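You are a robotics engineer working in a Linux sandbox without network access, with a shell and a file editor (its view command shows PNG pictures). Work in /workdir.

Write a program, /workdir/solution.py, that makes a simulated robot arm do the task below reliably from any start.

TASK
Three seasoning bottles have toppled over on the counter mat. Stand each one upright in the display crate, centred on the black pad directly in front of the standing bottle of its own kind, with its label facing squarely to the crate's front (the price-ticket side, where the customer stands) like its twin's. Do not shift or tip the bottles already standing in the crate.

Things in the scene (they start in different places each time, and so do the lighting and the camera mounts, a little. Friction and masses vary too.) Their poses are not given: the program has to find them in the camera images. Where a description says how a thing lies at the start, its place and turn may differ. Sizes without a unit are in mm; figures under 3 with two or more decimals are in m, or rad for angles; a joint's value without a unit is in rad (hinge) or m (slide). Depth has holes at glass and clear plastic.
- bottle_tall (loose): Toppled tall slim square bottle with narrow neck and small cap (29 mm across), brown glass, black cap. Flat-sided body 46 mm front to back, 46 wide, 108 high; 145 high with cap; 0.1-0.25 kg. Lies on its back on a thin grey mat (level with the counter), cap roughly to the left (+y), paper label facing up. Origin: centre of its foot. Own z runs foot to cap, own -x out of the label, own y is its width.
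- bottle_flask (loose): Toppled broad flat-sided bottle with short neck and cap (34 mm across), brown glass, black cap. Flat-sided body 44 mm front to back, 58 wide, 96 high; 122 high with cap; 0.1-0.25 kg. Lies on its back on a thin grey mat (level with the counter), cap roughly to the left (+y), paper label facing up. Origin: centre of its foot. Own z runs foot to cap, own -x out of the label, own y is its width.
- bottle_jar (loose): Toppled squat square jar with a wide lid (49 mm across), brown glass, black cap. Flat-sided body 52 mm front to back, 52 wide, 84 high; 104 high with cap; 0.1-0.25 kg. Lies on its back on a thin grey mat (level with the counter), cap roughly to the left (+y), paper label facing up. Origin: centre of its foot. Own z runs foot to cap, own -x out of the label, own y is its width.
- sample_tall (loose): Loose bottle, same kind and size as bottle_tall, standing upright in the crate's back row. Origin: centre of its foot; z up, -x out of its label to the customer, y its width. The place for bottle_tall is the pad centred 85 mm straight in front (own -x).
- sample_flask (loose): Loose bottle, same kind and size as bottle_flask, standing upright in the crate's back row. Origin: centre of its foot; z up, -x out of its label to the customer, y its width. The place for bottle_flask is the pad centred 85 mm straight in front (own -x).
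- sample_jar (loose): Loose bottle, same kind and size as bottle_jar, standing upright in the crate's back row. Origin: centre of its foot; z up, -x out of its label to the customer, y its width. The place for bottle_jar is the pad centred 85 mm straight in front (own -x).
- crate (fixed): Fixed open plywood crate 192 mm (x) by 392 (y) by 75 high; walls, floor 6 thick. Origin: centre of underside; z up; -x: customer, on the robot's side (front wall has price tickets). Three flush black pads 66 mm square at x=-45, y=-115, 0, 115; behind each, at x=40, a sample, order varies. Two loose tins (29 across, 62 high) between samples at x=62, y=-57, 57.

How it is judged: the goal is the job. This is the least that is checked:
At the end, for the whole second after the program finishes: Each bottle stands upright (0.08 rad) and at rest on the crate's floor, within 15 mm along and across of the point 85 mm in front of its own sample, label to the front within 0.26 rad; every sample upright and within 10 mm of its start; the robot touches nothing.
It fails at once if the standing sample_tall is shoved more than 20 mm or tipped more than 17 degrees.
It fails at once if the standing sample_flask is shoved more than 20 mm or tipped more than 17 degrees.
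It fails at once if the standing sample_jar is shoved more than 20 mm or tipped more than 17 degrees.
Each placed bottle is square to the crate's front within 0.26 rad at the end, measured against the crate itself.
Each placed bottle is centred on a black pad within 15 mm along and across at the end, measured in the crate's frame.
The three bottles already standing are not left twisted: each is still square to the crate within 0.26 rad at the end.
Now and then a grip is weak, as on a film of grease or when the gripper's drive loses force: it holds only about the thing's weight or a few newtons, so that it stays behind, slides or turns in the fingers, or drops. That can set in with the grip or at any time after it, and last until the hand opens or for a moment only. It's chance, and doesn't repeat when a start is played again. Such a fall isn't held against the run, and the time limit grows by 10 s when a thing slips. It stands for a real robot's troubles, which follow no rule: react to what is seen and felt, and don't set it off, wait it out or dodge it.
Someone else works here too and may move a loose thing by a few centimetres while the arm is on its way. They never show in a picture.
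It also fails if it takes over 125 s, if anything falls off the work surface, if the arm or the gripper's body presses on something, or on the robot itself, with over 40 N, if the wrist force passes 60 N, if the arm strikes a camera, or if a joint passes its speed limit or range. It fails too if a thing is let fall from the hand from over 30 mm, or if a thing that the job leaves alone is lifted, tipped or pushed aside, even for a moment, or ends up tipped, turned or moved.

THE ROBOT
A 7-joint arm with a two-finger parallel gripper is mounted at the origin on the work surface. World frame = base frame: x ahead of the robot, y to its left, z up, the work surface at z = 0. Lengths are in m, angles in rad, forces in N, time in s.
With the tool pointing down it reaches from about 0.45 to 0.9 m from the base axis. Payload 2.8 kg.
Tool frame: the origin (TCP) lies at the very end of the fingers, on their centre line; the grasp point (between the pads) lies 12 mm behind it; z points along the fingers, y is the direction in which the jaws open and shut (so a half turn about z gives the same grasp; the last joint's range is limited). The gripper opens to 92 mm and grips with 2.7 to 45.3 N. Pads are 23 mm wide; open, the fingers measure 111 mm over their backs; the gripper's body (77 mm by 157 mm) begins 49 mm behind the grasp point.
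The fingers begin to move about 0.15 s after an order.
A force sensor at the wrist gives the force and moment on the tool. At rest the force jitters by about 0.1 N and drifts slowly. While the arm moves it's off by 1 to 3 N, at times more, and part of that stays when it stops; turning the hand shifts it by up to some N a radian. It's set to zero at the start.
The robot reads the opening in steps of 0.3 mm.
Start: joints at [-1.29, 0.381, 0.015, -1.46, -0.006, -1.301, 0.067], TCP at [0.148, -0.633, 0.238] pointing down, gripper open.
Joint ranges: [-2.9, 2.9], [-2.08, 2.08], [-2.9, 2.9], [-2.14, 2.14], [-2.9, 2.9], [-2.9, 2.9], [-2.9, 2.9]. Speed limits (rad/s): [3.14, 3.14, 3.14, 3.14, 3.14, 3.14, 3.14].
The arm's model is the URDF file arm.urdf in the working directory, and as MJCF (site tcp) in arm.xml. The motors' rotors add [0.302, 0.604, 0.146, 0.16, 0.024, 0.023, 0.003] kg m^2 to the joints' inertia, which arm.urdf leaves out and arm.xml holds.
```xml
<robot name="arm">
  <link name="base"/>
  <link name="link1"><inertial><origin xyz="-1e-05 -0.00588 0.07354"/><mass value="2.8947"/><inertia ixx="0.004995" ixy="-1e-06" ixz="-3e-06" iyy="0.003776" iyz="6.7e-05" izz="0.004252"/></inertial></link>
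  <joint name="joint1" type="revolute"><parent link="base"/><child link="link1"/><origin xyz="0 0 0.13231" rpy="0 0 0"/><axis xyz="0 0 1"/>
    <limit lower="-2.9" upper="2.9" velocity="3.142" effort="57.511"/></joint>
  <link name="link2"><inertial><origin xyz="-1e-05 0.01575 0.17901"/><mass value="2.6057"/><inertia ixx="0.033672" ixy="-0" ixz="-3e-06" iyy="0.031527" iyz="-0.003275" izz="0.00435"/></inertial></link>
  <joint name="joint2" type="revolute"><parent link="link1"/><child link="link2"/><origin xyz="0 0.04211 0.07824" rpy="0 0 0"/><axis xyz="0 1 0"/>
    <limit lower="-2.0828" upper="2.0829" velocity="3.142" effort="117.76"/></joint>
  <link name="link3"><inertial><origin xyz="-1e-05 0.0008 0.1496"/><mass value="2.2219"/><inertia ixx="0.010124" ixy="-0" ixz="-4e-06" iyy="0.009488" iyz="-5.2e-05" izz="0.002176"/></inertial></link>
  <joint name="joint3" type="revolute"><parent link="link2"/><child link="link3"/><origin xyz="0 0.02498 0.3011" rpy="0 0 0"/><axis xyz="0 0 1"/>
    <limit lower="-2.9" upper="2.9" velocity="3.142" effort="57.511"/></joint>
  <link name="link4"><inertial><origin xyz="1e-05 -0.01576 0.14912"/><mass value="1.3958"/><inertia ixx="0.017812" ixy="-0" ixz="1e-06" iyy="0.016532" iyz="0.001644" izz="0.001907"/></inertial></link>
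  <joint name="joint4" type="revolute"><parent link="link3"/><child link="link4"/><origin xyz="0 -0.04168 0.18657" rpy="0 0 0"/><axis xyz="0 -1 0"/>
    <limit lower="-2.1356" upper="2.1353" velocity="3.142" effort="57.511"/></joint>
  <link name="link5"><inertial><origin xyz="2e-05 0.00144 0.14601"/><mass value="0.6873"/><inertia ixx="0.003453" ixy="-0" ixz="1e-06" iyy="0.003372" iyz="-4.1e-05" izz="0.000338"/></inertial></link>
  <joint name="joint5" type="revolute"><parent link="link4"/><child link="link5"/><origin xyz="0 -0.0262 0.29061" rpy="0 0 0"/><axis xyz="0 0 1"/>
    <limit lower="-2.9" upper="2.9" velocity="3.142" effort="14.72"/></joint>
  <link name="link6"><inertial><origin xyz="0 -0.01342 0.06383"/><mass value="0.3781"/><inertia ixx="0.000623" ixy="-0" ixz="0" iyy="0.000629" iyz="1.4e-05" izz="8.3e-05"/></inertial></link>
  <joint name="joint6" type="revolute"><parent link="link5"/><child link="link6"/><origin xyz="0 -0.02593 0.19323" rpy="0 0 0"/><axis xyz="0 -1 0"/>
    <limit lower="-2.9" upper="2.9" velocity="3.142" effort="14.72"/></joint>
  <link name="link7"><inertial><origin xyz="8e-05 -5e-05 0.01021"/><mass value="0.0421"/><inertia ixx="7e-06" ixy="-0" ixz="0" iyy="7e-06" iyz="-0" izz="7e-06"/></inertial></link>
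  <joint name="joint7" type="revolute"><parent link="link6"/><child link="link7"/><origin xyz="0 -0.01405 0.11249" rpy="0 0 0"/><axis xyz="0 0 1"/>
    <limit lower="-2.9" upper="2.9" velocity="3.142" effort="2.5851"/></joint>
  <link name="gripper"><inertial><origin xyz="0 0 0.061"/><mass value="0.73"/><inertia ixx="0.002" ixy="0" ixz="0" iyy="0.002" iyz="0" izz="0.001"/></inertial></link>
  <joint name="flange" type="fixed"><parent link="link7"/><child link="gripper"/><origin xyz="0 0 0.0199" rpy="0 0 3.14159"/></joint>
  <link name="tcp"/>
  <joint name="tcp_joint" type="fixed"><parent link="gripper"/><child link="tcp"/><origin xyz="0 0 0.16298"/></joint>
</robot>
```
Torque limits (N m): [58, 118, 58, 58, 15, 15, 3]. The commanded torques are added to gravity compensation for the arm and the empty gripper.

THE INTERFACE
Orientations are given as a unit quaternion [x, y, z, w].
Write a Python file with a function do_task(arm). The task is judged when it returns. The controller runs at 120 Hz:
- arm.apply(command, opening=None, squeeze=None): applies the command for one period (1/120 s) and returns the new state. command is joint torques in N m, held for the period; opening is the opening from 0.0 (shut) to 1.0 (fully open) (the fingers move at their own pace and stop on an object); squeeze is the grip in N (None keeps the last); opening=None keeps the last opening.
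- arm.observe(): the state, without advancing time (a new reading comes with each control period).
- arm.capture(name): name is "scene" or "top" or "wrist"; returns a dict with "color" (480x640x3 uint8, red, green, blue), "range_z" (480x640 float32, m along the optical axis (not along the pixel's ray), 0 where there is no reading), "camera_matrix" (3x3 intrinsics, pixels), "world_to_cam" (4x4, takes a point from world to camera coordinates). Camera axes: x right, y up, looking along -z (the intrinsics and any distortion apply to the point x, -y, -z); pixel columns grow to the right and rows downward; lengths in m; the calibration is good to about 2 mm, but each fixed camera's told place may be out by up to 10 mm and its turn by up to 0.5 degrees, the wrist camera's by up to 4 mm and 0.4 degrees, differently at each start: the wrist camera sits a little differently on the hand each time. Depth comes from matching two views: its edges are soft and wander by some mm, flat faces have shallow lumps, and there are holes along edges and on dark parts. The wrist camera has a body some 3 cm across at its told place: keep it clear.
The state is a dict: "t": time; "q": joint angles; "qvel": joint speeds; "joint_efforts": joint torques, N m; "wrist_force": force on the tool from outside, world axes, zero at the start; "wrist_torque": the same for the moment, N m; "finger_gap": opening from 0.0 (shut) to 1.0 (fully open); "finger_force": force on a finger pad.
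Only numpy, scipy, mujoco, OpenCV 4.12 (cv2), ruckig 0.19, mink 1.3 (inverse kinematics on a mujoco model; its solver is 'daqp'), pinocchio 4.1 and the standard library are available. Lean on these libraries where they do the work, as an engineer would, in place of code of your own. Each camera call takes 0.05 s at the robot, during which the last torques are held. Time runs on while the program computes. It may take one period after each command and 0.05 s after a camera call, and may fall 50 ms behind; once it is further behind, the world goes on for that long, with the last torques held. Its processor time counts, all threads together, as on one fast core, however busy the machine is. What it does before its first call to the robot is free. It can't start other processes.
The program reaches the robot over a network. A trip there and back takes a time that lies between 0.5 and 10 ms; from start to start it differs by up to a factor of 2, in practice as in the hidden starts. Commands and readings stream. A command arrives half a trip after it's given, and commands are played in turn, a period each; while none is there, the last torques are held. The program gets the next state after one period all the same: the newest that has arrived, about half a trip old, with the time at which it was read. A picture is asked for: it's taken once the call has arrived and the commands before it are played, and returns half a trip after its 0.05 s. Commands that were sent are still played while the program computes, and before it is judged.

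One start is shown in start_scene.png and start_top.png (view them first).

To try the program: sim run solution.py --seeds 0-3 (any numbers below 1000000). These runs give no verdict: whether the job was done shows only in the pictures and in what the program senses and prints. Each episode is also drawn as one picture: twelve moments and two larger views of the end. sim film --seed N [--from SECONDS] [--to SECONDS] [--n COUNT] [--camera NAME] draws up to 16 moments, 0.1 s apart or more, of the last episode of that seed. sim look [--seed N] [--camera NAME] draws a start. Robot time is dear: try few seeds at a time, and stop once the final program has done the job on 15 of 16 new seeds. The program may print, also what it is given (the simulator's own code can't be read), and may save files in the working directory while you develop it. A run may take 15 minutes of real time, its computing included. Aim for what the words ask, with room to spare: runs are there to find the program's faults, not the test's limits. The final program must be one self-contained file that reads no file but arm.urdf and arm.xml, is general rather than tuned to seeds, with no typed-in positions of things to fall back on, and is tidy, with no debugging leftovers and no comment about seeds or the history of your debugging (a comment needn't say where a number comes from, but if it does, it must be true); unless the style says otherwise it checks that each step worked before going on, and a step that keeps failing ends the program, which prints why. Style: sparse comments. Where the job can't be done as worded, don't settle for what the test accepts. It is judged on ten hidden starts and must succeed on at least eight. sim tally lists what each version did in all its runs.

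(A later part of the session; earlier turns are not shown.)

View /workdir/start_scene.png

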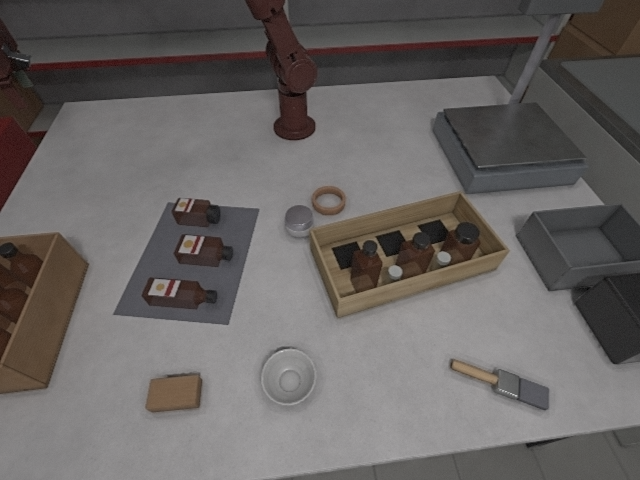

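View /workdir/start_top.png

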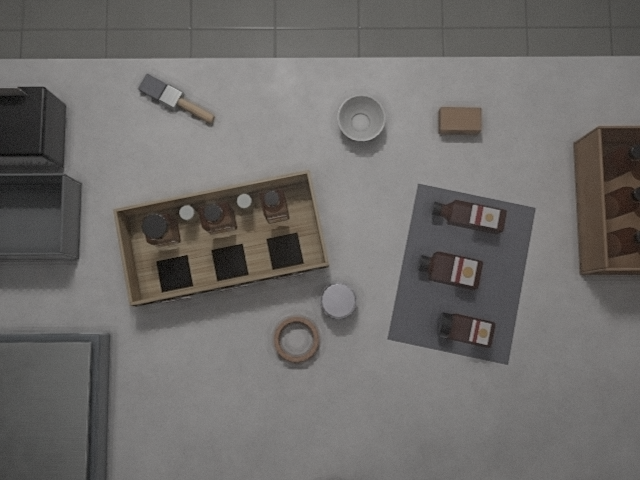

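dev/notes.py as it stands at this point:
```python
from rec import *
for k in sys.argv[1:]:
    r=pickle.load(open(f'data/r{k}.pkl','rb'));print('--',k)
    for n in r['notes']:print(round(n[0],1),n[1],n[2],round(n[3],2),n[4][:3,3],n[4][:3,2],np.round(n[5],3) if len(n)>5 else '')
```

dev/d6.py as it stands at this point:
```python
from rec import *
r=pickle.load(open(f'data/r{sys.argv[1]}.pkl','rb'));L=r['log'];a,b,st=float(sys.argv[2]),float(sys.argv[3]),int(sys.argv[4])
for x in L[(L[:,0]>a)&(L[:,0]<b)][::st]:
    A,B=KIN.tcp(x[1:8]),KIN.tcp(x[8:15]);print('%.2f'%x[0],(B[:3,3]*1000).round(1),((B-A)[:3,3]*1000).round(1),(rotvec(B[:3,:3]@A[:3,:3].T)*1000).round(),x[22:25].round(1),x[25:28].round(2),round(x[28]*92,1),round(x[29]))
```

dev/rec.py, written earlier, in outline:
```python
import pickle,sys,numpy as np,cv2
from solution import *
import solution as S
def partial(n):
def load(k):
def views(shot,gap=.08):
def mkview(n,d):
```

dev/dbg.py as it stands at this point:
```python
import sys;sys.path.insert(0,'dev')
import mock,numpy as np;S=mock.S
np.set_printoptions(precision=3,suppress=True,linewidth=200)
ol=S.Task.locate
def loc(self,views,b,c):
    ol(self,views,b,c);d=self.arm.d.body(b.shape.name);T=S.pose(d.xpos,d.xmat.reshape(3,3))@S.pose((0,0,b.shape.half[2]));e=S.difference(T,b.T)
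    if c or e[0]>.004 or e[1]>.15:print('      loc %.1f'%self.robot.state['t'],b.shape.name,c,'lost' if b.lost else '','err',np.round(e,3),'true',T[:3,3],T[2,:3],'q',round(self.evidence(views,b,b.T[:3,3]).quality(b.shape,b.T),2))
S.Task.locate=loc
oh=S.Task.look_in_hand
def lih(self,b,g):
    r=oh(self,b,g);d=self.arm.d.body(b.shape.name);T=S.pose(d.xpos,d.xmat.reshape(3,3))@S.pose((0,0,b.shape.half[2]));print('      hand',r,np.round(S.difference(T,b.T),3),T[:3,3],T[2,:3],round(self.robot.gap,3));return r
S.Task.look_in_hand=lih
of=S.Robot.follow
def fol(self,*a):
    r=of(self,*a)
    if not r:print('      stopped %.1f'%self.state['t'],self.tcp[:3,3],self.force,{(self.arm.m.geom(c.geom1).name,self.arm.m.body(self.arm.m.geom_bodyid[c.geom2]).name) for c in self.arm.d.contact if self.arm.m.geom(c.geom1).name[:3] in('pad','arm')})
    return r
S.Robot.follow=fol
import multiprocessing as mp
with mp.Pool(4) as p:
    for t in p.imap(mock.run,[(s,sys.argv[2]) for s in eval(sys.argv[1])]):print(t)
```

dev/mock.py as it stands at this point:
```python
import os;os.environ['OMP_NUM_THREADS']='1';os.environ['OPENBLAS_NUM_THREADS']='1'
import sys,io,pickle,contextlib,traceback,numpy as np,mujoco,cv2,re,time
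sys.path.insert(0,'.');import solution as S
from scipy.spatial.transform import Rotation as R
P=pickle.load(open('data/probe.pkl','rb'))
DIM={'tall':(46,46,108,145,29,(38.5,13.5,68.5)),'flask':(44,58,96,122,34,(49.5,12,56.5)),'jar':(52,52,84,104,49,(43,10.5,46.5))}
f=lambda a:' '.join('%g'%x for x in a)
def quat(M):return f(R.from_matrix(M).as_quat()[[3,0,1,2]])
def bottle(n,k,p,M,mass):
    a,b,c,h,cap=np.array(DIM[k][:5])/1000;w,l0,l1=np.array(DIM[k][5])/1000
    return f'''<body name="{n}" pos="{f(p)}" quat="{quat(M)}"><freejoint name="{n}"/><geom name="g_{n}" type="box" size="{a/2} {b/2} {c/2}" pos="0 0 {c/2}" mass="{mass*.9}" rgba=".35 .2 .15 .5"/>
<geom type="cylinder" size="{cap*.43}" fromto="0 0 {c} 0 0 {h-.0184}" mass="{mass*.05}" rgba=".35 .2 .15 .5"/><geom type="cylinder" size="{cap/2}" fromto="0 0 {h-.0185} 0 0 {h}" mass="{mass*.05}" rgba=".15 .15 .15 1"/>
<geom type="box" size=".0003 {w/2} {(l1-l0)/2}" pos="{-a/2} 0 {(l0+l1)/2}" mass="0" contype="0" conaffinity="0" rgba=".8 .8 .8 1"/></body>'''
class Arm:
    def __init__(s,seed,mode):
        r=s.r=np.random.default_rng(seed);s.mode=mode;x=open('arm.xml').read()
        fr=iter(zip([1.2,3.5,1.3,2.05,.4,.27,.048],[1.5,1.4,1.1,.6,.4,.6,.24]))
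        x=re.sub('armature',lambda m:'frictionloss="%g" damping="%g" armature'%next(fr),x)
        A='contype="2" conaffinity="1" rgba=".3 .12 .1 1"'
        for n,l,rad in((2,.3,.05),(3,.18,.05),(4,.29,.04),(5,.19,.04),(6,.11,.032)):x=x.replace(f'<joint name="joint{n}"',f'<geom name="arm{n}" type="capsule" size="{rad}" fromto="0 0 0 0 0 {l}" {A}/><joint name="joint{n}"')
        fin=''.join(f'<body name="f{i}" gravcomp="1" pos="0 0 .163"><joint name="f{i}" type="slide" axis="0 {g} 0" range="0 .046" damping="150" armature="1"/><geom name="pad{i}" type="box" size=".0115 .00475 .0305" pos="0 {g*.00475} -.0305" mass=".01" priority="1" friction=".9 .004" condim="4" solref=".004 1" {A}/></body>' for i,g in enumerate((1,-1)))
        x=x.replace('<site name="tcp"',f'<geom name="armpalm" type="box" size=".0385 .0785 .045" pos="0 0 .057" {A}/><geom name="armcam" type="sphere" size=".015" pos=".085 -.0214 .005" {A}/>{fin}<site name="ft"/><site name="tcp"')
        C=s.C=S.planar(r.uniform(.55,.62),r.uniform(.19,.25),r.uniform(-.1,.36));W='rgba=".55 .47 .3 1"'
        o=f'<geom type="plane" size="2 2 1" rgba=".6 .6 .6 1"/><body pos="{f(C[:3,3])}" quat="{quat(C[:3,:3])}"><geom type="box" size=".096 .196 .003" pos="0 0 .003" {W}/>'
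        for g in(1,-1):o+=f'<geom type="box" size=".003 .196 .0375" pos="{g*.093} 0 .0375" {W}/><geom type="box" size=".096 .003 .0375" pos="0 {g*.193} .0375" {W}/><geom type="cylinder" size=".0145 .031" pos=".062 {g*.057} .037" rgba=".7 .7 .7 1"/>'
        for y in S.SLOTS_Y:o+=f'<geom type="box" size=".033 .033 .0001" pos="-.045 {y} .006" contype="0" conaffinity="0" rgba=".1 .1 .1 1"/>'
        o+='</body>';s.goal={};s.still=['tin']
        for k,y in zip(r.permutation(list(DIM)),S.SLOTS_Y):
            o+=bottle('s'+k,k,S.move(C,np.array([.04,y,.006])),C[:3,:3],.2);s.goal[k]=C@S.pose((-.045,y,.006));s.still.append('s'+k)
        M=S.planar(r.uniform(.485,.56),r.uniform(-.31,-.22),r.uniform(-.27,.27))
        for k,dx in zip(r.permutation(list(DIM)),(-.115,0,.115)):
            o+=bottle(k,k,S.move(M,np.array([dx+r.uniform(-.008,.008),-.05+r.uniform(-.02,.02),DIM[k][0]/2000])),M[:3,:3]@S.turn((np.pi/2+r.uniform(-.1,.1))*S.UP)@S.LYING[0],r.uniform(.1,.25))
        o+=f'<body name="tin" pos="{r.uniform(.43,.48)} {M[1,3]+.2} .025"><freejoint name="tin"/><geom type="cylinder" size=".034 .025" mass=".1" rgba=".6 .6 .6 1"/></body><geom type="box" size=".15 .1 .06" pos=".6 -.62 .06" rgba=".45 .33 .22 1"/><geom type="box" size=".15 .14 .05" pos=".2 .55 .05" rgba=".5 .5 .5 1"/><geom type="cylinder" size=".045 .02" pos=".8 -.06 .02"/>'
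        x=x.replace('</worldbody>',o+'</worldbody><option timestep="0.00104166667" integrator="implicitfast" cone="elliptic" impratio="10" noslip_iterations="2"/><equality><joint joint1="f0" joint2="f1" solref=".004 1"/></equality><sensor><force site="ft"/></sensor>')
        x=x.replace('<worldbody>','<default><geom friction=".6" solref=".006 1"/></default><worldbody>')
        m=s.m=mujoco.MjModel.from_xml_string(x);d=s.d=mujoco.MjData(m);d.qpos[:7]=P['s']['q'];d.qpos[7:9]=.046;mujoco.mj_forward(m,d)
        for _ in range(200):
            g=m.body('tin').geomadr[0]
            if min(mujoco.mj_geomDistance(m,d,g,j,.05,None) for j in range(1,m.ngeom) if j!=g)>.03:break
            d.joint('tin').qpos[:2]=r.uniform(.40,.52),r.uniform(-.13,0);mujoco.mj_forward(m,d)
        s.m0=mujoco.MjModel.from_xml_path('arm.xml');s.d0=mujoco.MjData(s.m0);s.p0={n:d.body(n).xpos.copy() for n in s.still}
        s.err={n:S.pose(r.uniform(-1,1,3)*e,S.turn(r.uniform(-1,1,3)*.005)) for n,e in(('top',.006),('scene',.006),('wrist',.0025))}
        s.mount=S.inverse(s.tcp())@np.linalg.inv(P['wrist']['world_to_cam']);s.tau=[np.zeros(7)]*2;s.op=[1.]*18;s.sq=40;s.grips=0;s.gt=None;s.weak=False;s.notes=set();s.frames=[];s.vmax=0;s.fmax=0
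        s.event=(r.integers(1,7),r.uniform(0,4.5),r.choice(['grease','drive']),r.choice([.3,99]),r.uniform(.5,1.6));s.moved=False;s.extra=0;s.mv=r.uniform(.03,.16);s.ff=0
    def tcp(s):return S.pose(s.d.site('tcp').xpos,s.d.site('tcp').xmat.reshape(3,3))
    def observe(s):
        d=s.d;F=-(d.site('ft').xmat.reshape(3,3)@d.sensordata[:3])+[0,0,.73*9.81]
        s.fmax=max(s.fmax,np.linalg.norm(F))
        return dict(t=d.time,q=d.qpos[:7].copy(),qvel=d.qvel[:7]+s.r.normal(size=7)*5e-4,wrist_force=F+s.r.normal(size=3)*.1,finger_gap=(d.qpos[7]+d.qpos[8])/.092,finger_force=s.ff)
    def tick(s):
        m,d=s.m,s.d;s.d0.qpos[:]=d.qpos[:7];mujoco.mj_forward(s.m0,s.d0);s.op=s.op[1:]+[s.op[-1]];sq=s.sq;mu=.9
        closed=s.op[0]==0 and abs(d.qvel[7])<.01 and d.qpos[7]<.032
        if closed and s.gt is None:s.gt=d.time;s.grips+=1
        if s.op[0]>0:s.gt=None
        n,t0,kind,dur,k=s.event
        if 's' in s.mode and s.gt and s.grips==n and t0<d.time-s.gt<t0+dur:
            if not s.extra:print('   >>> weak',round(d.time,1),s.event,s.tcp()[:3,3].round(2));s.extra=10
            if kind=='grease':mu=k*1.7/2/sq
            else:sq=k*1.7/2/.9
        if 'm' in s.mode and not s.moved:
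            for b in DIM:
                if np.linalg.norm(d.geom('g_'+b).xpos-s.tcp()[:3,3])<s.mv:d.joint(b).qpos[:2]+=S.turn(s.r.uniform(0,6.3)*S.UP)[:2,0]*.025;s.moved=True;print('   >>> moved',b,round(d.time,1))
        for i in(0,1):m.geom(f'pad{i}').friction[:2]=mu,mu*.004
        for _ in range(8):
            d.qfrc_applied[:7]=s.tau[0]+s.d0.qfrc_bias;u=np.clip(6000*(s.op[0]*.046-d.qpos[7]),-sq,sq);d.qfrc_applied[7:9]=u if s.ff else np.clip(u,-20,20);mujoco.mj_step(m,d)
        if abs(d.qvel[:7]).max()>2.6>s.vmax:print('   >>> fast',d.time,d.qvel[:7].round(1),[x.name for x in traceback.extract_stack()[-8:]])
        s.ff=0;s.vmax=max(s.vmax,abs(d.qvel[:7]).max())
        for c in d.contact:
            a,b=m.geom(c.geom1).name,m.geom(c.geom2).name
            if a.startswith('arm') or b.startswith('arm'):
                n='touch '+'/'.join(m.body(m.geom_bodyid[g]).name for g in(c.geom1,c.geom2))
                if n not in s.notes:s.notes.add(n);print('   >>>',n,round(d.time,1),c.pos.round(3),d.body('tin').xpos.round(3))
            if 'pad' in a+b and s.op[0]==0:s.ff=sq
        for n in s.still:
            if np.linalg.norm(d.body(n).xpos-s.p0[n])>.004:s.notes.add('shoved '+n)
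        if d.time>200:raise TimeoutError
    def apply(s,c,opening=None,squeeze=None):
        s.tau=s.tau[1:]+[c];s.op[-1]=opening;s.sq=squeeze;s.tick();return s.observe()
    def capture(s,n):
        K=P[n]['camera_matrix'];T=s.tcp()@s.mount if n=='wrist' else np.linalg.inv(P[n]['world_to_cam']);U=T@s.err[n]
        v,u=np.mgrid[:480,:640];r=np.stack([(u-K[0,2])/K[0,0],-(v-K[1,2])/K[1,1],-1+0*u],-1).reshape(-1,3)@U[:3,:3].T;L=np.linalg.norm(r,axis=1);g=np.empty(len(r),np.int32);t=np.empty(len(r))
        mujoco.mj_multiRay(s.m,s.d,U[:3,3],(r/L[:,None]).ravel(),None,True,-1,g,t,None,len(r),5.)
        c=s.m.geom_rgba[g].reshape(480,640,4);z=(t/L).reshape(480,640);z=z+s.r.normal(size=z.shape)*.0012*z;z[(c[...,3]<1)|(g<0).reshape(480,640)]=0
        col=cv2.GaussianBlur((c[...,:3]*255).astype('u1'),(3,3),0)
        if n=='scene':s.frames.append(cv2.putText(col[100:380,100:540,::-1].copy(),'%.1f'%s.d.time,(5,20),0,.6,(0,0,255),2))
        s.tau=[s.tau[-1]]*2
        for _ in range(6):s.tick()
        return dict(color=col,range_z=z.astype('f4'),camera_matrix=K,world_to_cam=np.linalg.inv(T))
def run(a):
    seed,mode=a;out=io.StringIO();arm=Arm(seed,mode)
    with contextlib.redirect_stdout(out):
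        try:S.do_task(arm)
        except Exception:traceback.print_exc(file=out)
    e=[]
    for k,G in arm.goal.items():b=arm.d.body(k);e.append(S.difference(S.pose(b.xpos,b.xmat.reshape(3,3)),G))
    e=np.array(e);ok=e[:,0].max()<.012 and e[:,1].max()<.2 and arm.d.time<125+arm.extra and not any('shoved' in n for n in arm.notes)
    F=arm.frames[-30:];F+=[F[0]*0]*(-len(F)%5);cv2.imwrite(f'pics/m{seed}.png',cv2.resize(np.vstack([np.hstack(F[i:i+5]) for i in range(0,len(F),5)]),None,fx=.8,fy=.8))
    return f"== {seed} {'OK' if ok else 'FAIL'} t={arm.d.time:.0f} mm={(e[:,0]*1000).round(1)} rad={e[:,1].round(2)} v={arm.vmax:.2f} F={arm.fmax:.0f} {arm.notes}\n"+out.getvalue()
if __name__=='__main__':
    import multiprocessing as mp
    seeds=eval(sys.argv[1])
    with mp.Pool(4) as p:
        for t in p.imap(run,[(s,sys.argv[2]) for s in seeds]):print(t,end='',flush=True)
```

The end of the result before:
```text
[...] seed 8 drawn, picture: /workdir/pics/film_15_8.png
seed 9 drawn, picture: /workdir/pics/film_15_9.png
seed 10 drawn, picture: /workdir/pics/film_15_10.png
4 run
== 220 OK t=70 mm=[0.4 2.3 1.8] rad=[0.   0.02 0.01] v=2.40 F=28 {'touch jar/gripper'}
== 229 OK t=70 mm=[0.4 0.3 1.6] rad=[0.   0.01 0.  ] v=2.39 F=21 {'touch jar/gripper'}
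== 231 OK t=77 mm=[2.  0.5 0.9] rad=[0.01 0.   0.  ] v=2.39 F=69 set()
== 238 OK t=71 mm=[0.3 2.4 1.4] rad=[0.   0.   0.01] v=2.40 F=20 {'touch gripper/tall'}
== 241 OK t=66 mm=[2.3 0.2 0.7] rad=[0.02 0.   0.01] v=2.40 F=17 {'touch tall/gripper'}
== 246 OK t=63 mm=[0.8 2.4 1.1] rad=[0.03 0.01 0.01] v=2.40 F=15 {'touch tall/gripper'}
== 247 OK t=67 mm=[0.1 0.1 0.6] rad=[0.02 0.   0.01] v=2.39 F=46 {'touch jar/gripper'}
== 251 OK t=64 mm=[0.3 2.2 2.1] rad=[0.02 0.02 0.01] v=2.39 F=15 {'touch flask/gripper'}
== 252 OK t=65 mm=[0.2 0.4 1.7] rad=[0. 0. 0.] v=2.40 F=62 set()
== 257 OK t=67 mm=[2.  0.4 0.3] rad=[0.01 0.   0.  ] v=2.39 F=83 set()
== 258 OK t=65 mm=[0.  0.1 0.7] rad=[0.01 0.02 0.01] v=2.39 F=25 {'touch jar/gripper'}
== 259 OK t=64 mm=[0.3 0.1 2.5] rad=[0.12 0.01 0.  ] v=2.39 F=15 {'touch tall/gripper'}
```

```bash
cd /workdir; for s in 231 252 257 259 246 258; do awk "/^== /{p=(\$2==$s)} p" dev/m.txt | grep -A2 -E '==|>>>'; done; python3 dev/notes.py 484 | sed -n 10,18p; python3 dev/d6.py 484 30.3 35 12; sim film --seed 9 --from 30.5 --to 35.5 --n 16 --camera wrist
```

View /workdir/pics/film_15_9.png

```text
== 231 OK t=77 mm=[2.  0.5 0.9] rad=[0.01 0.   0.  ] v=2.39 F=69 set()
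   4.6 s  jar: turning it on the counter
   >>> moved jar 5.8
   6.5 s  jar: the scene has changed
   6.9 s  jar: turning it on the counter
--
   >>> weak 45.0 (np.int64(5), 1.665970992005244, np.str_('drive'), np.float64(99.0), 1.3703942878059228) [ 0.46 -0.23  0.15]
  45.4 s  tall: the grip has weakened, putting it down
  47.3 s  tall: to its pad
== 252 OK t=65 mm=[0.2 0.4 1.7] rad=[0. 0. 0.] v=2.40 F=62 set()
   4.7 s  jar: turning it on the counter
   >>> moved jar 7.4
   7.5 s  jar: no sound grip
   8.6 s  jar: turning it on the counter
== 257 OK t=67 mm=[2.  0.4 0.3] rad=[0.01 0.   0.  ] v=2.39 F=83 set()
   4.6 s  tall: turning it on the counter
   >>> moved tall 6.7
   6.9 s  tall: no sound grip
   7.8 s  tall: turning it on the counter
--
   >>> weak 64.6 (np.int64(6), 4.355750739442801, np.str_('drive'), np.float64(0.3), 0.6441026716215862) [0.57 0.12 0.06]
  67.2 s  all three bottles stand on their pads
== 259 OK t=64 mm=[0.3 0.1 2.5] rad=[0.12 0.01 0.  ] v=2.39 F=15 {'touch tall/gripper'}
   4.5 s  jar: turning it on the counter
   >>> moved jar 6.7
   7.4 s  jar: no sound grip
   8.5 s  jar: turning it on the counter
--
   >>> weak 51.3 (np.int64(5), 2.1981115890383975, np.str_('grease'), np.float64(0.3), 0.6448587948651807) [ 0.62 -0.24  0.08]
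  52.2 s  tall: slipping, putting it down
   >>> touch tall/gripper 52.6 [ 0.615 -0.265  0.147] [ 0.442 -0.034  0.025]
  53.6 s  tall: to its pad
  63.6 s  all three bottles stand on their pads
== 246 OK t=63 mm=[0.8 2.4 1.1] rad=[0.03 0.01 0.01] v=2.40 F=15 {'touch tall/gripper'}
   4.6 s  tall: turning it on the counter
   >>> moved tall 5.6
   6.4 s  tall: the scene has changed
   6.8 s  tall: turning it on the counter
   >>> weak 12.4 (np.int64(1), 3.4354812772160095, np.str_('grease'), np.float64(99.0), 1.5989301653233519) [ 0.66 -0.28  0.07]
   >>> touch tall/gripper 13.6 [ 0.666 -0.305  0.123] [ 0.441 -0.091  0.025]
  14.9 s  tall: to its pad
  24.4 s  flask: turning it on the counter
== 258 OK t=65 mm=[0.  0.1 0.7] rad=[0.01 0.02 0.01] v=2.39 F=25 {'touch jar/gripper'}
   4.6 s  jar: turning it on the counter
   >>> moved jar 6.7
   >>> touch jar/gripper 7.1 [ 0.651 -0.155  0.05 ] [ 0.433 -0.031  0.025]
   7.1 s  jar: no sound grip
   8.3 s  jar: turning it on the counter
--
   >>> weak 53.0 (np.int64(5), 3.959858843126361, np.str_('drive'), np.float64(0.3), 1.500875432404697) [ 0.54 -0.25  0.06]
  54.5 s  tall: to its pad
  64.7 s  all three bottles stand on their pads
23.5 hand jar 0.93 [0.508 0.358 0.068] [-0.001 -0.002  1.   ] [0. 0.]
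26.0 rest jar 0.96 [0.508 0.357 0.048] [0. 0. 1.] 
28.2 rest flask 0.93 [ 0.509 -0.286  0.022] [-0.151  0.988  0.   ] 
29.4 rest flask 0.94 [ 0.509 -0.286  0.022] [-0.148  0.989  0.   ] 
30.6 hand flask 0.94 [ 0.51  -0.287  0.043] [-0.153  0.988 -0.002] [0. 0.]
32.9 hand flask 0.92 [ 0.512 -0.287  0.071] [-0.059  0.349  0.935] [0.003 0.009]
35.7 rest flask 0.91 [ 0.513 -0.286  0.048] [0. 0. 1.] 
37.4 rest flask 0.96 [ 0.514 -0.286  0.048] [0. 0. 1.] 
38.6 rest flask 0.97 [ 0.514 -0.286  0.048] [0. 0. 1.] 
30.31 [ 508.7 -281.2   44.9] [-0.5 -1.1  0.7] [-3.  4.  2.] [ 1.   0.2 -0.6] [0.52 0.01 0.05] 58.0 42
30.46 [ 508.7 -281.1   44.9] [-0.5 -0.9  0.7] [-3.  4.  2.] [ 0.3  0.1 -0.7] [0.53 0.04 0.03] 58.0 42
30.67 [ 508.6 -281.    44.8] [-0.6 -0.9  0.6] [-3.  4.  2.] [-0.3  0.4 -1.4] [0.56 0.1  0.  ] 58.0 42
30.77 [ 509.  -281.    46.9] [-0.2 -0.8  0. ] [-1.  1.  2.] [ 0.2  0.9 -0.9] [0.55 0.07 0.  ] 58.0 42
30.87 [ 509.  -280.9   49. ] [-0.1 -0.7 -0.1] [-1.  0.  2.] [ 0.2 -0.1 -0.3] [0.48 0.06 0.01] 58.0 42
30.97 [ 509.1 -280.5   49.4] [-0.1 -0.4  0.2] [-2.  1.  3.] [-0.3  0.1 -1.1] [0.53 0.08 0.  ] 58.0 42
31.07 [ 510.1 -278.6   50.2] [1.  1.6 0.5] [-2.  4.  8.] [ 0.2  1.2 -1.4] [0.58 0.07 0.03] 58.0 42
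31.17 [ 509.6 -279.3   51.2] [0.5 1.  0.4] [-2.  8. 11.] [-1.   0.6 -1.4] [0.53 0.07 0.01] 58.0 42
31.27 [ 508.5 -279.9   52.9] [-0.5  0.6 -0.1] [-1.  9.  9.] [-0.5  0.3 -1.2] [ 0.46  0.07 -0.  ] 58.0 42
31.37 [ 507.9 -280.1   55.4] [-1.   0.7 -0.3] [2. 8. 5.] [-0.3  0.6 -1. ] [0.42 0.06 0.01] 58.0 42
31.47 [ 507.3 -281.    58.5] [-1.6  0.  -0.2] [3. 8. 2.] [-0.3 -0.2 -0.2] [0.36 0.01 0.01] 58.0 42
31.57 [ 507.7 -280.9   61.5] [-1.1  0.4 -0.1] [3. 7. 3.] [ 0.5  0.4 -2.1] [ 0.3   0.04 -0.  ] 58.0 42
31.67 [ 509.7 -280.    64.9] [0.9 1.7 0.2] [ 3.  3. 10.] [ 0.5  1.5 -1.5] [0.23 0.03 0.01] 58.0 42
31.77 [ 510.7 -279.3   68. ] [2.  2.9 0.3] [4. 1. 9.] [-1.4  1.5 -1.1] [0.19 0.02 0.  ] 58.0 42
31.87 [ 510.3 -280.5   71.5] [1.7 2.3 0.9] [ 5. -1.  7.] [-0.9 -0.2 -1.8] [0.09 0.02 0.01] 58.0 42
31.97 [ 510.3 -281.5   74.7] [1.7 1.9 1.3] [ 6. -2.  5.] [ 1.  -0.3 -0.4] [ 0.01  0.01 -0.  ] 58.0 42
32.07 [ 511.3 -282.9   77. ] [2.8 1.2 1.3] [ 5. -6.  3.] [ 0.8  0.1 -1.6] [-0.1  -0.03 -0.  ] 58.0 42
32.17 [ 511.  -283.7   79. ] [2.6 1.2 1.5] [ 7. -5.  2.] [-0.7 -0.2 -2.2] [-0.2  -0.02  0.  ] 58.0 42
32.27 [ 510.6 -285.    80.3] [2.3 0.9 1.6] [ 7. -5.  2.] [-0.3 -0.3 -1.8] [-0.28 -0.06 -0.01] 58.0 42
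32.37 [ 509.3 -288.5   80.3] [ 1.1 -1.8  1.6] [ 6. -5. -4.] [-0.3 -1.4 -2.6] [-0.42 -0.14 -0.05] 58.3 13
32.47 [ 508.9 -288.6   80.3] [ 0.6 -1.7  1.6] [ 3. -2. -7.] [ 0.1 -2.1 -1. ] [-0.56 -0.06 -0.  ] 58.0 42
32.57 [ 511.5 -284.    80.3] [3.2 2.8 1.6] [ 5. -4.  1.] [-0.   0.7 -1.6] [-0.34 -0.12 -0.05] 58.0 42
32.67 [ 511.2 -284.2   80.1] [3.  2.6 1.4] [ 4. -3.  2.] [-0.5 -0.6 -2.8] [-0.44 -0.02  0.02] 58.0 42
32.92 [ 510.5 -285.7   80.2] [2.2 1.1 1.5] [ 4. -3. -1.] [ 0.2 -0.7 -2.2] [-0.41 -0.08 -0.01] 58.0 42
33.02 [ 510.  -285.4   80.5] [1.8 1.5 0.3] [ 6. -2. -0.] [ 0.2 -0.3 -2.5] [-0.41 -0.06 -0.  ] 58.0 42
33.12 [ 509.7 -285.1   80.7] [ 1.5  1.8 -0.6] [ 7. -1.  0.] [-0.4 -0.6 -2.4] [-0.39 -0.04  0.  ] 58.0 42
33.22 [ 509.6 -285.    81.4] [1.3 1.9 0.2] [ 2. -2.  4.] [ 1.1  0.5 -2.4] [-0.33 -0.09 -0.03] 58.0 42
33.32 [ 508.8 -286.4   81.9] [-0.1  0.5  0.8] [-2. -1.  7.] [-0.5  0.1 -0.8] [-0.44 -0.06  0.01] 58.0 42
33.42 [ 509.6 -286.8   81.3] [-0.2  0.2  0.9] [ 1. -2.  7.] [-0.7 -0.8 -2.1] [-0.5  -0.07  0.01] 58.0 42
33.52 [ 511.7 -287.    80.3] [0.9 0.3 1.2] [ 6. -6.  3.] [ 0.3 -1.3 -2.8] [-0.57 -0.11 -0.03] 58.0 42
33.62 [ 510.9 -290.    79.1] [-0.6 -2.7  1. ] [ 5. -5. -4.] [-0.3 -0.1 -3.3] [-0.68 -0.08  0.01] 58.0 42
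33.72 [ 511.  -289.5   78.9] [-0.7 -2.1  1. ] [ 4. -4. -2.] [ 0.3 -0.4 -2. ] [-0.63 -0.11 -0.02] 58.0 42
33.82 [ 512.4 -287.5   79. ] [ 0.6 -0.1  1.3] [ 5. -6.  2.] [ 0.3 -0.1 -2.6] [-0.67 -0.13 -0.03] 58.0 42
33.92 [ 512.9 -285.2   76.3] [1.1 2.3 2.1] [ 8. -2.  5.] [ 0.9 -1.  -1.4] [-0.59 -0.09 -0.01] 58.0 42
34.02 [ 512.8 -284.4   67.7] [1.  3.6 2.3] [11. -0.  6.] [-0.2  0.3 -2.8] [-0.64 -0.09  0.  ] 58.0 42
34.12 [ 513.5 -285.9   60. ] [1.6 2.5 1.5] [ 8. -4.  4.] [ 0.3 -0.3 -3. ] [-0.7  -0.1  -0.01] 58.0 42
34.22 [ 513.2 -286.8   59.3] [1.4 1.6 2. ] [ 7. -1. -1.] [ 0.6 -0.3 -1.3] [-0.39 -0.14 -0.13] 58.0 42
34.32 [ 513.1 -287.1   59.3] [1.2 1.3 2. ] [ 7. -1. -1.] [ 0.1 -0.  -1.8] [-0.41 -0.06 -0.05] 58.0 42
34.42 [ 513.1 -287.    59.3] [1.3 1.4 2. ] [ 7. -1. -1.] [ 0.  -0.4 -1.4] [-0.45 -0.05 -0.01] 63.8 0
34.52 [ 513.1 -287.    59.3] [1.3 1.4 2. ] [ 7. -1. -1.] [ 0.   0.  -1.5] [-0.44 -0.07  0.  ] 80.4 0
34.62 [ 513.2 -287.4   59. ] [1.4 1.  1.7] [ 6. -2. -1.] [ 0.1 -0.5 -1.3] [-0.44 -0.06 -0.01] 83.6 0
34.72 [ 512.8 -287.9   58.6] [0.9 0.5 1.3] [ 3. -1. -0.] [ 0.3  0.2 -0.8] [-0.43 -0.06 -0.01] 84.0 0
34.82 [ 511.7 -289.8   58.1] [-0.5  0.6 -1. ] [-2.  1.  3.] [-0.4  0.1 -1.7] [-0.42 -0.04  0.01] 84.0 0
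34.92 [ 514.  -300.7   64. ] [ 0.2 -0.8 -3.1] [-10.  -3.   1.] [-0.7 -0.4 -2. ] [-0.45 -0.06 -0.01] 84.0 0
picture: /workdir/pics/part_3_9.png
```

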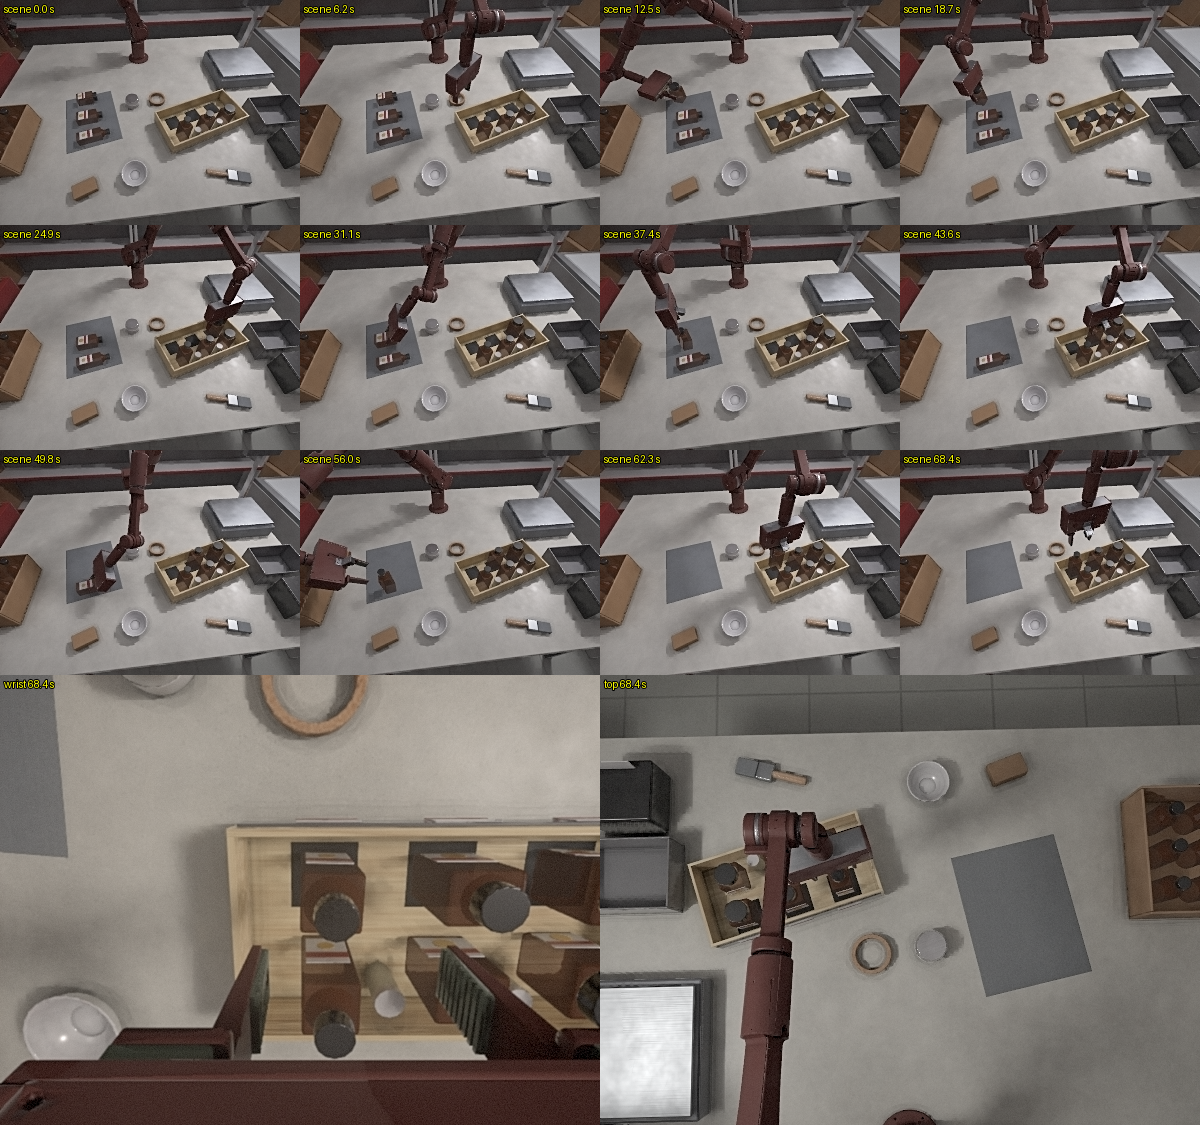

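```bash
cd /workdir; python3 - <<'E'
s=open('dev/mock.py').read()
s=s.replace("s.fmax=max(s.fmax,np.linalg.norm(F))","s.Fh=getattr(s,'Fh',[])[-4:]+[F];s.fmax=max(s.fmax,np.linalg.norm(np.mean(s.Fh,0)))")
s=s.replace("s.moved=False;","s.moved=False\n        if 'd' in mode:s.event=(r.integers(1,7),r.uniform(.8,3.6),r.choice(['grease','drive']),99,r.uniform(.05,.5))\n        ")
open('dev/mock.py','w').write(s)
E
cat > dev/d9.py <<'E'
from rec import *
import glob,re
for f in glob.glob('data/r*.pkl'):
    if '_' in f:continue
    r=pickle.load(open(f,'rb'));L=r['log'];e=L[:,8:15]-L[:,1:8]
    print(f,(abs(e).max(0)*1000).round(),'max q',abs(L[:,8:15]).max(0).round(2),'minq',round(min(n[3] for n in r['notes']),2),'hand',np.max([n[5] for n in r['notes'] if len(n)>5],0))
E
python3 dev/d9.py; python3 dev/mock.py "range(300,360)" sd > dev/m.txt; grep -E '==|fast' dev/m.txt | grep -vE 'OK t=[678].* v=2.[34].* F=[1-3]?. set\(\)'; grep -c dropped dev/m.txt
```

```text
data/r502.pkl [ 8.  4.  9.  4.  8. 13. 21.] max q [1.33 1.18 1.53 2.07 1.25 1.94 2.87] minq 0.88 hand [0. 0.]
data/r606.pkl [ 9.  4.  9.  6. 14. 12. 21.] max q [1.29 0.99 1.35 2.08 1.09 1.87 2.85] minq 0.9 hand [0. 0.]
data/r484.pkl [ 9.  4.  8.  6. 12. 12. 22.] max q [1.29 0.97 1.24 2.07 0.96 1.94 2.84] minq 0.9 hand [0.003 0.009]
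data/r3.pkl [ 9.  4.  9.  6. 12. 13. 22.] max q [1.29 1.04 1.28 2.08 0.9  1.81 2.85] minq 0.89 hand [0. 0.]
== 311 FAIL t=104 mm=[363.9  73.6   2. ] rad=[0.02 2.38 0.01] v=2.39 F=8 set()
== 327 OK t=60 mm=[2.7 0.7 1.3] rad=[0.01 0.02 0.01] v=2.39 F=8 {'touch tall/gripper'}
== 329 OK t=63 mm=[0.1 0.3 0.8] rad=[0.01 0.   0.01] v=2.39 F=7 {'touch flask/gripper'}
== 330 OK t=62 mm=[0.8 0.3 0.2] rad=[0.01 0.01 0.01] v=2.40 F=8 {'touch flask/gripper'}
== 331 FAIL t=77 mm=[158.6   0.2   0.6] rad=[1.08 0.   0.01] v=2.41 F=7 set()
== 349 FAIL t=28 mm=[450.7 511.4 292.6] rad=[2.12 2.08 1.57] v=2.40 F=12 set()
== 350 OK t=60 mm=[0.6 0.4 2.2] rad=[0.01 0.01 0.03] v=2.39 F=7 {'touch jar/gripper'}
== 357 OK t=91 mm=[1.8 1.8 1.9] rad=[0.03 0.03 0.01] v=2.39 F=7 set()
21
```

```bash
cd /workdir; for s in 311 331 349; do awk "/^== /{p=(\$2==$s)} p" dev/m.txt; done; python3 dev/dbg.py "[311,331,349]" sd | grep -v 'err \[0.00.*q 0.9' | awk '/^==/{n=0;p=0;print} />>> weak/{p=1} p&&n++<22'
```

```text
== 311 FAIL t=104 mm=[363.9  73.6   2. ] rad=[0.02 2.38 0.01] v=2.39 F=8 set()
   4.7 s  flask: turning it on the counter
  14.0 s  flask: to its pad
  25.4 s  tall: turning it on the counter
  34.8 s  tall: to its pad
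   >>> weak 40.2 (np.int64(4), 2.348960491360546, np.str_('drive'), 99, 0.39227471891652776) [0.57 0.06 0.18]
  40.3 s  tall: the grip has weakened, putting it down
  43.2 s  jar: turning it on the counter
  53.1 s  jar: turning it on the counter
  61.6 s  jar: turning it on the counter
  68.1 s  jar: turning it on the counter
  74.0 s  jar: turning it on the counter
  80.0 s  jar: turning it on the counter
  86.0 s  jar: turning it on the counter
  91.9 s  jar: turning it on the counter
  97.8 s  jar: turning it on the counter
 103.9 s  giving up: could not place the jar bottle
== 331 FAIL t=77 mm=[158.6   0.2   0.6] rad=[1.08 0.   0.01] v=2.41 F=7 set()
   4.6 s  tall: turning it on the counter
  13.4 s  tall: to its pad
  22.9 s  flask: turning it on the counter
  32.0 s  flask: to its pad
  42.5 s  jar: turning it on the counter
  52.1 s  jar: to its pad
   >>> weak 56.9 (np.int64(6), 1.7342561119327398, np.str_('grease'), 99, 0.33148815837914564) [ 0.58 -0.14  0.07]
  57.9 s  jar: dropped
  64.7 s  jar: no way to grasp it, looking again
  66.5 s  jar: no way to grasp it, looking again
  68.1 s  jar: no way to grasp it, looking again
  69.6 s  jar: no way to grasp it, looking again
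  71.9 s  jar: no way to grasp it, looking again
  73.4 s  jar: no way to grasp it, looking again
  75.0 s  jar: no way to grasp it, looking again
  77.2 s  giving up: could not grasp the jar bottle
== 349 FAIL t=28 mm=[450.7 511.4 292.6] rad=[2.12 2.08 1.57] v=2.40 F=12 set()
   4.6 s  flask: turning it on the counter
  14.0 s  flask: to its pad
   >>> weak 19.5 (np.int64(2), 2.5155454794217182, np.str_('drive'), 99, 0.4079159847535375) [0.59 0.02 0.16]
  20.7 s  flask: slipping, putting it down
  23.0 s  flask: slipping, putting it down
  24.8 s  flask: slipping, putting it down
  26.6 s  flask: slipping, putting it down
  27.6 s  flask: slipping, putting it down
  28.2 s  flask: slipping, putting it down
  28.4 s  giving up: could not put the flask bottle down
== 311 FAIL t=104 mm=[364.  108.6   1.6] rad=[0.07 1.57 0.01] v=2.39 F=8 set()
   >>> weak 40.1 (np.int64(4), 2.348960491360546, np.str_('drive'), 99, 0.39227471891652776) [0.57 0.06 0.18]
      stopped 40.2 [0.563 0.075 0.178] [-0.424  0.793 -1.254] set()
  40.2 s  tall: the grip has weakened, putting it down
  44.6 s  jar: turning it on the counter
      loc 46.5 jar True  err [0.    0.002] true [ 0.5   -0.262  0.026] [-1.  0. -0.] q 0.95
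      loc 47.8 jar True  err [0.    0.008] true [ 0.5   -0.262  0.026] [-1.  0. -0.] q 0.95
      hand False [0.    0.001] [ 0.5   -0.261  0.046] [-1.    -0.003  0.001] 0.052
      hand False [0.001 0.003] [ 0.501 -0.26   0.064] [-0.001  0.003  1.   ] 0.052
      stopped 52.4 [ 0.501 -0.263  0.047] [-0.622 -0.246 -0.908] {('pad0', 'jar'), ('pad1', 'jar')}
      loc 53.7 jar True  err [0.    0.009] true [ 0.501 -0.261  0.042] [0. 0. 1.] q 0.96
  54.4 s  jar: turning it on the counter
      loc 56.0 jar True  err [0.    0.012] true [ 0.501 -0.261  0.042] [0. 0. 1.] q 0.96
      loc 57.2 jar True  err [0.   0.01] true [ 0.501 -0.261  0.042] [0. 0. 1.] q 0.93
      hand False [0.    0.006] [ 0.501 -0.261  0.062] [ 0.001 -0.003  1.   ] 0.052
      hand False [0.    0.005] [ 0.501 -0.261  0.062] [ 0.    -0.003  1.   ] 0.052
      stopped 60.8 [ 0.5   -0.262  0.049] [-0.31  -0.31   3.376] {('pad0', 'jar'), ('pad1', 'jar')}
  62.7 s  jar: turning it on the counter
      hand False [0.   0.02] [ 0.501 -0.261  0.062] [0.001 0.001 1.   ] 0.052
      stopped 67.1 [ 0.501 -0.261  0.049] [-0.307  1.77   4.536] {('pad0', 'jar'), ('pad1', 'jar')}
      loc 68.4 jar True  err [0.    0.022] true [ 0.5   -0.261  0.042] [-0.  0.  1.] q 0.96
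  69.0 s  jar: turning it on the counter
      loc 70.8 jar True  err [0. 0.] true [ 0.5   -0.261  0.042] [-0.  0.  1.] q 0.93
== 331 OK t=71 mm=[2.4 0.2 1.1] rad=[0.   0.   0.02] v=2.39 F=8 set()
   >>> weak 56.8 (np.int64(6), 1.7342561119327398, np.str_('grease'), 99, 0.33148815837914564) [ 0.57 -0.14  0.07]
      stopped 57.5 [ 0.566 -0.052  0.113] [ 0.201 -0.666  4.234] set()
  57.9 s  jar: dropped
      loc 59.6 jar True  err [0.    0.006] true [ 0.557 -0.055  0.042] [ 0. -0.  1.] q 0.96
      loc 61.2 jar True  err [0.    0.002] true [ 0.557 -0.055  0.042] [0. 0. 1.] q 0.96
  61.3 s  jar: to its pad
      loc 62.8 jar True  err [0.    0.004] true [ 0.557 -0.055  0.042] [-0.  0.  1.] q 0.96
      hand False [0.002 0.004] [ 0.557 -0.055  0.062] [0.    0.002 1.   ] 0.052
      hand False [0.002 0.003] [0.528 0.095 0.119] [0.    0.004 1.   ] 0.052
      stopped 68.5 [0.528 0.095 0.055] [-0.868  1.037  4.087] {('pad0', 'jar'), ('pad1', 'jar')}
      loc 70.7 tall True  err [0.    0.007] true [0.526 0.325 0.06 ] [0. 0. 1.] q 0.95
      loc 70.8 jar True  err [0.    0.024] true [0.528 0.095 0.048] [0. 0. 1.] q 0.97
  70.9 s  all three bottles stand on their pads

== 349 FAIL t=29 mm=[450.7 511.4 293.4] rad=[2.12 2.08 1.57] v=2.40 F=16 set()
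   >>> weak 19.6 (np.int64(2), 2.5155454794217182, np.str_('drive'), 99, 0.4079159847535375) [0.59 0.02 0.16]
      stopped 20.3 [0.566 0.092 0.142] [-0.31   1.298 -0.554] set()
      hand True [0.018 0.593] [0.573 0.07  0.104] [-0.063 -0.571  0.819] 0.066
  20.8 s  flask: slipping, putting it down
      stopped 22.3 [0.485 0.219 0.165] [ 0.048  0.562 -0.427] set()
      hand True [0.236 1.365] [0.567 0.089 0.035] [ 0. -1. -0.] 0.055
  23.1 s  flask: slipping, putting it down
      stopped 24.2 [0.485 0.219 0.129] [ 0.009  0.056 -0.413] set()
      hand False [0.208 1.364] [0.567 0.089 0.035] [ 0. -1. -0.] 0.046
  24.9 s  flask: slipping, putting it down
      stopped 26.0 [0.485 0.219 0.094] [-0.001 -0.058 -0.386] set()
      hand False [0.184 1.364] [0.567 0.089 0.035] [ 0. -1. -0.] 0.037
  26.7 s  flask: slipping, putting it down
      stopped 27.4 [0.485 0.219 0.075] [-0.019 -0.072  0.207] set()
      hand False [0.173 1.364] [0.567 0.089 0.035] [ 0. -1. -0.] 0.031
  27.8 s  flask: slipping, putting it down
      stopped 28.0 [0.485 0.219 0.075] [-0.133  0.009  0.199] set()
      hand False [0.172 1.363] [0.567 0.089 0.035] [ 0. -1. -0.] 0.028
  28.4 s  flask: slipping, putting it down
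      stopped 28.6 [0.485 0.218 0.075] [-0.029 -0.105  0.254] set()
  28.6 s  giving up: could not put the flask bottle down
```

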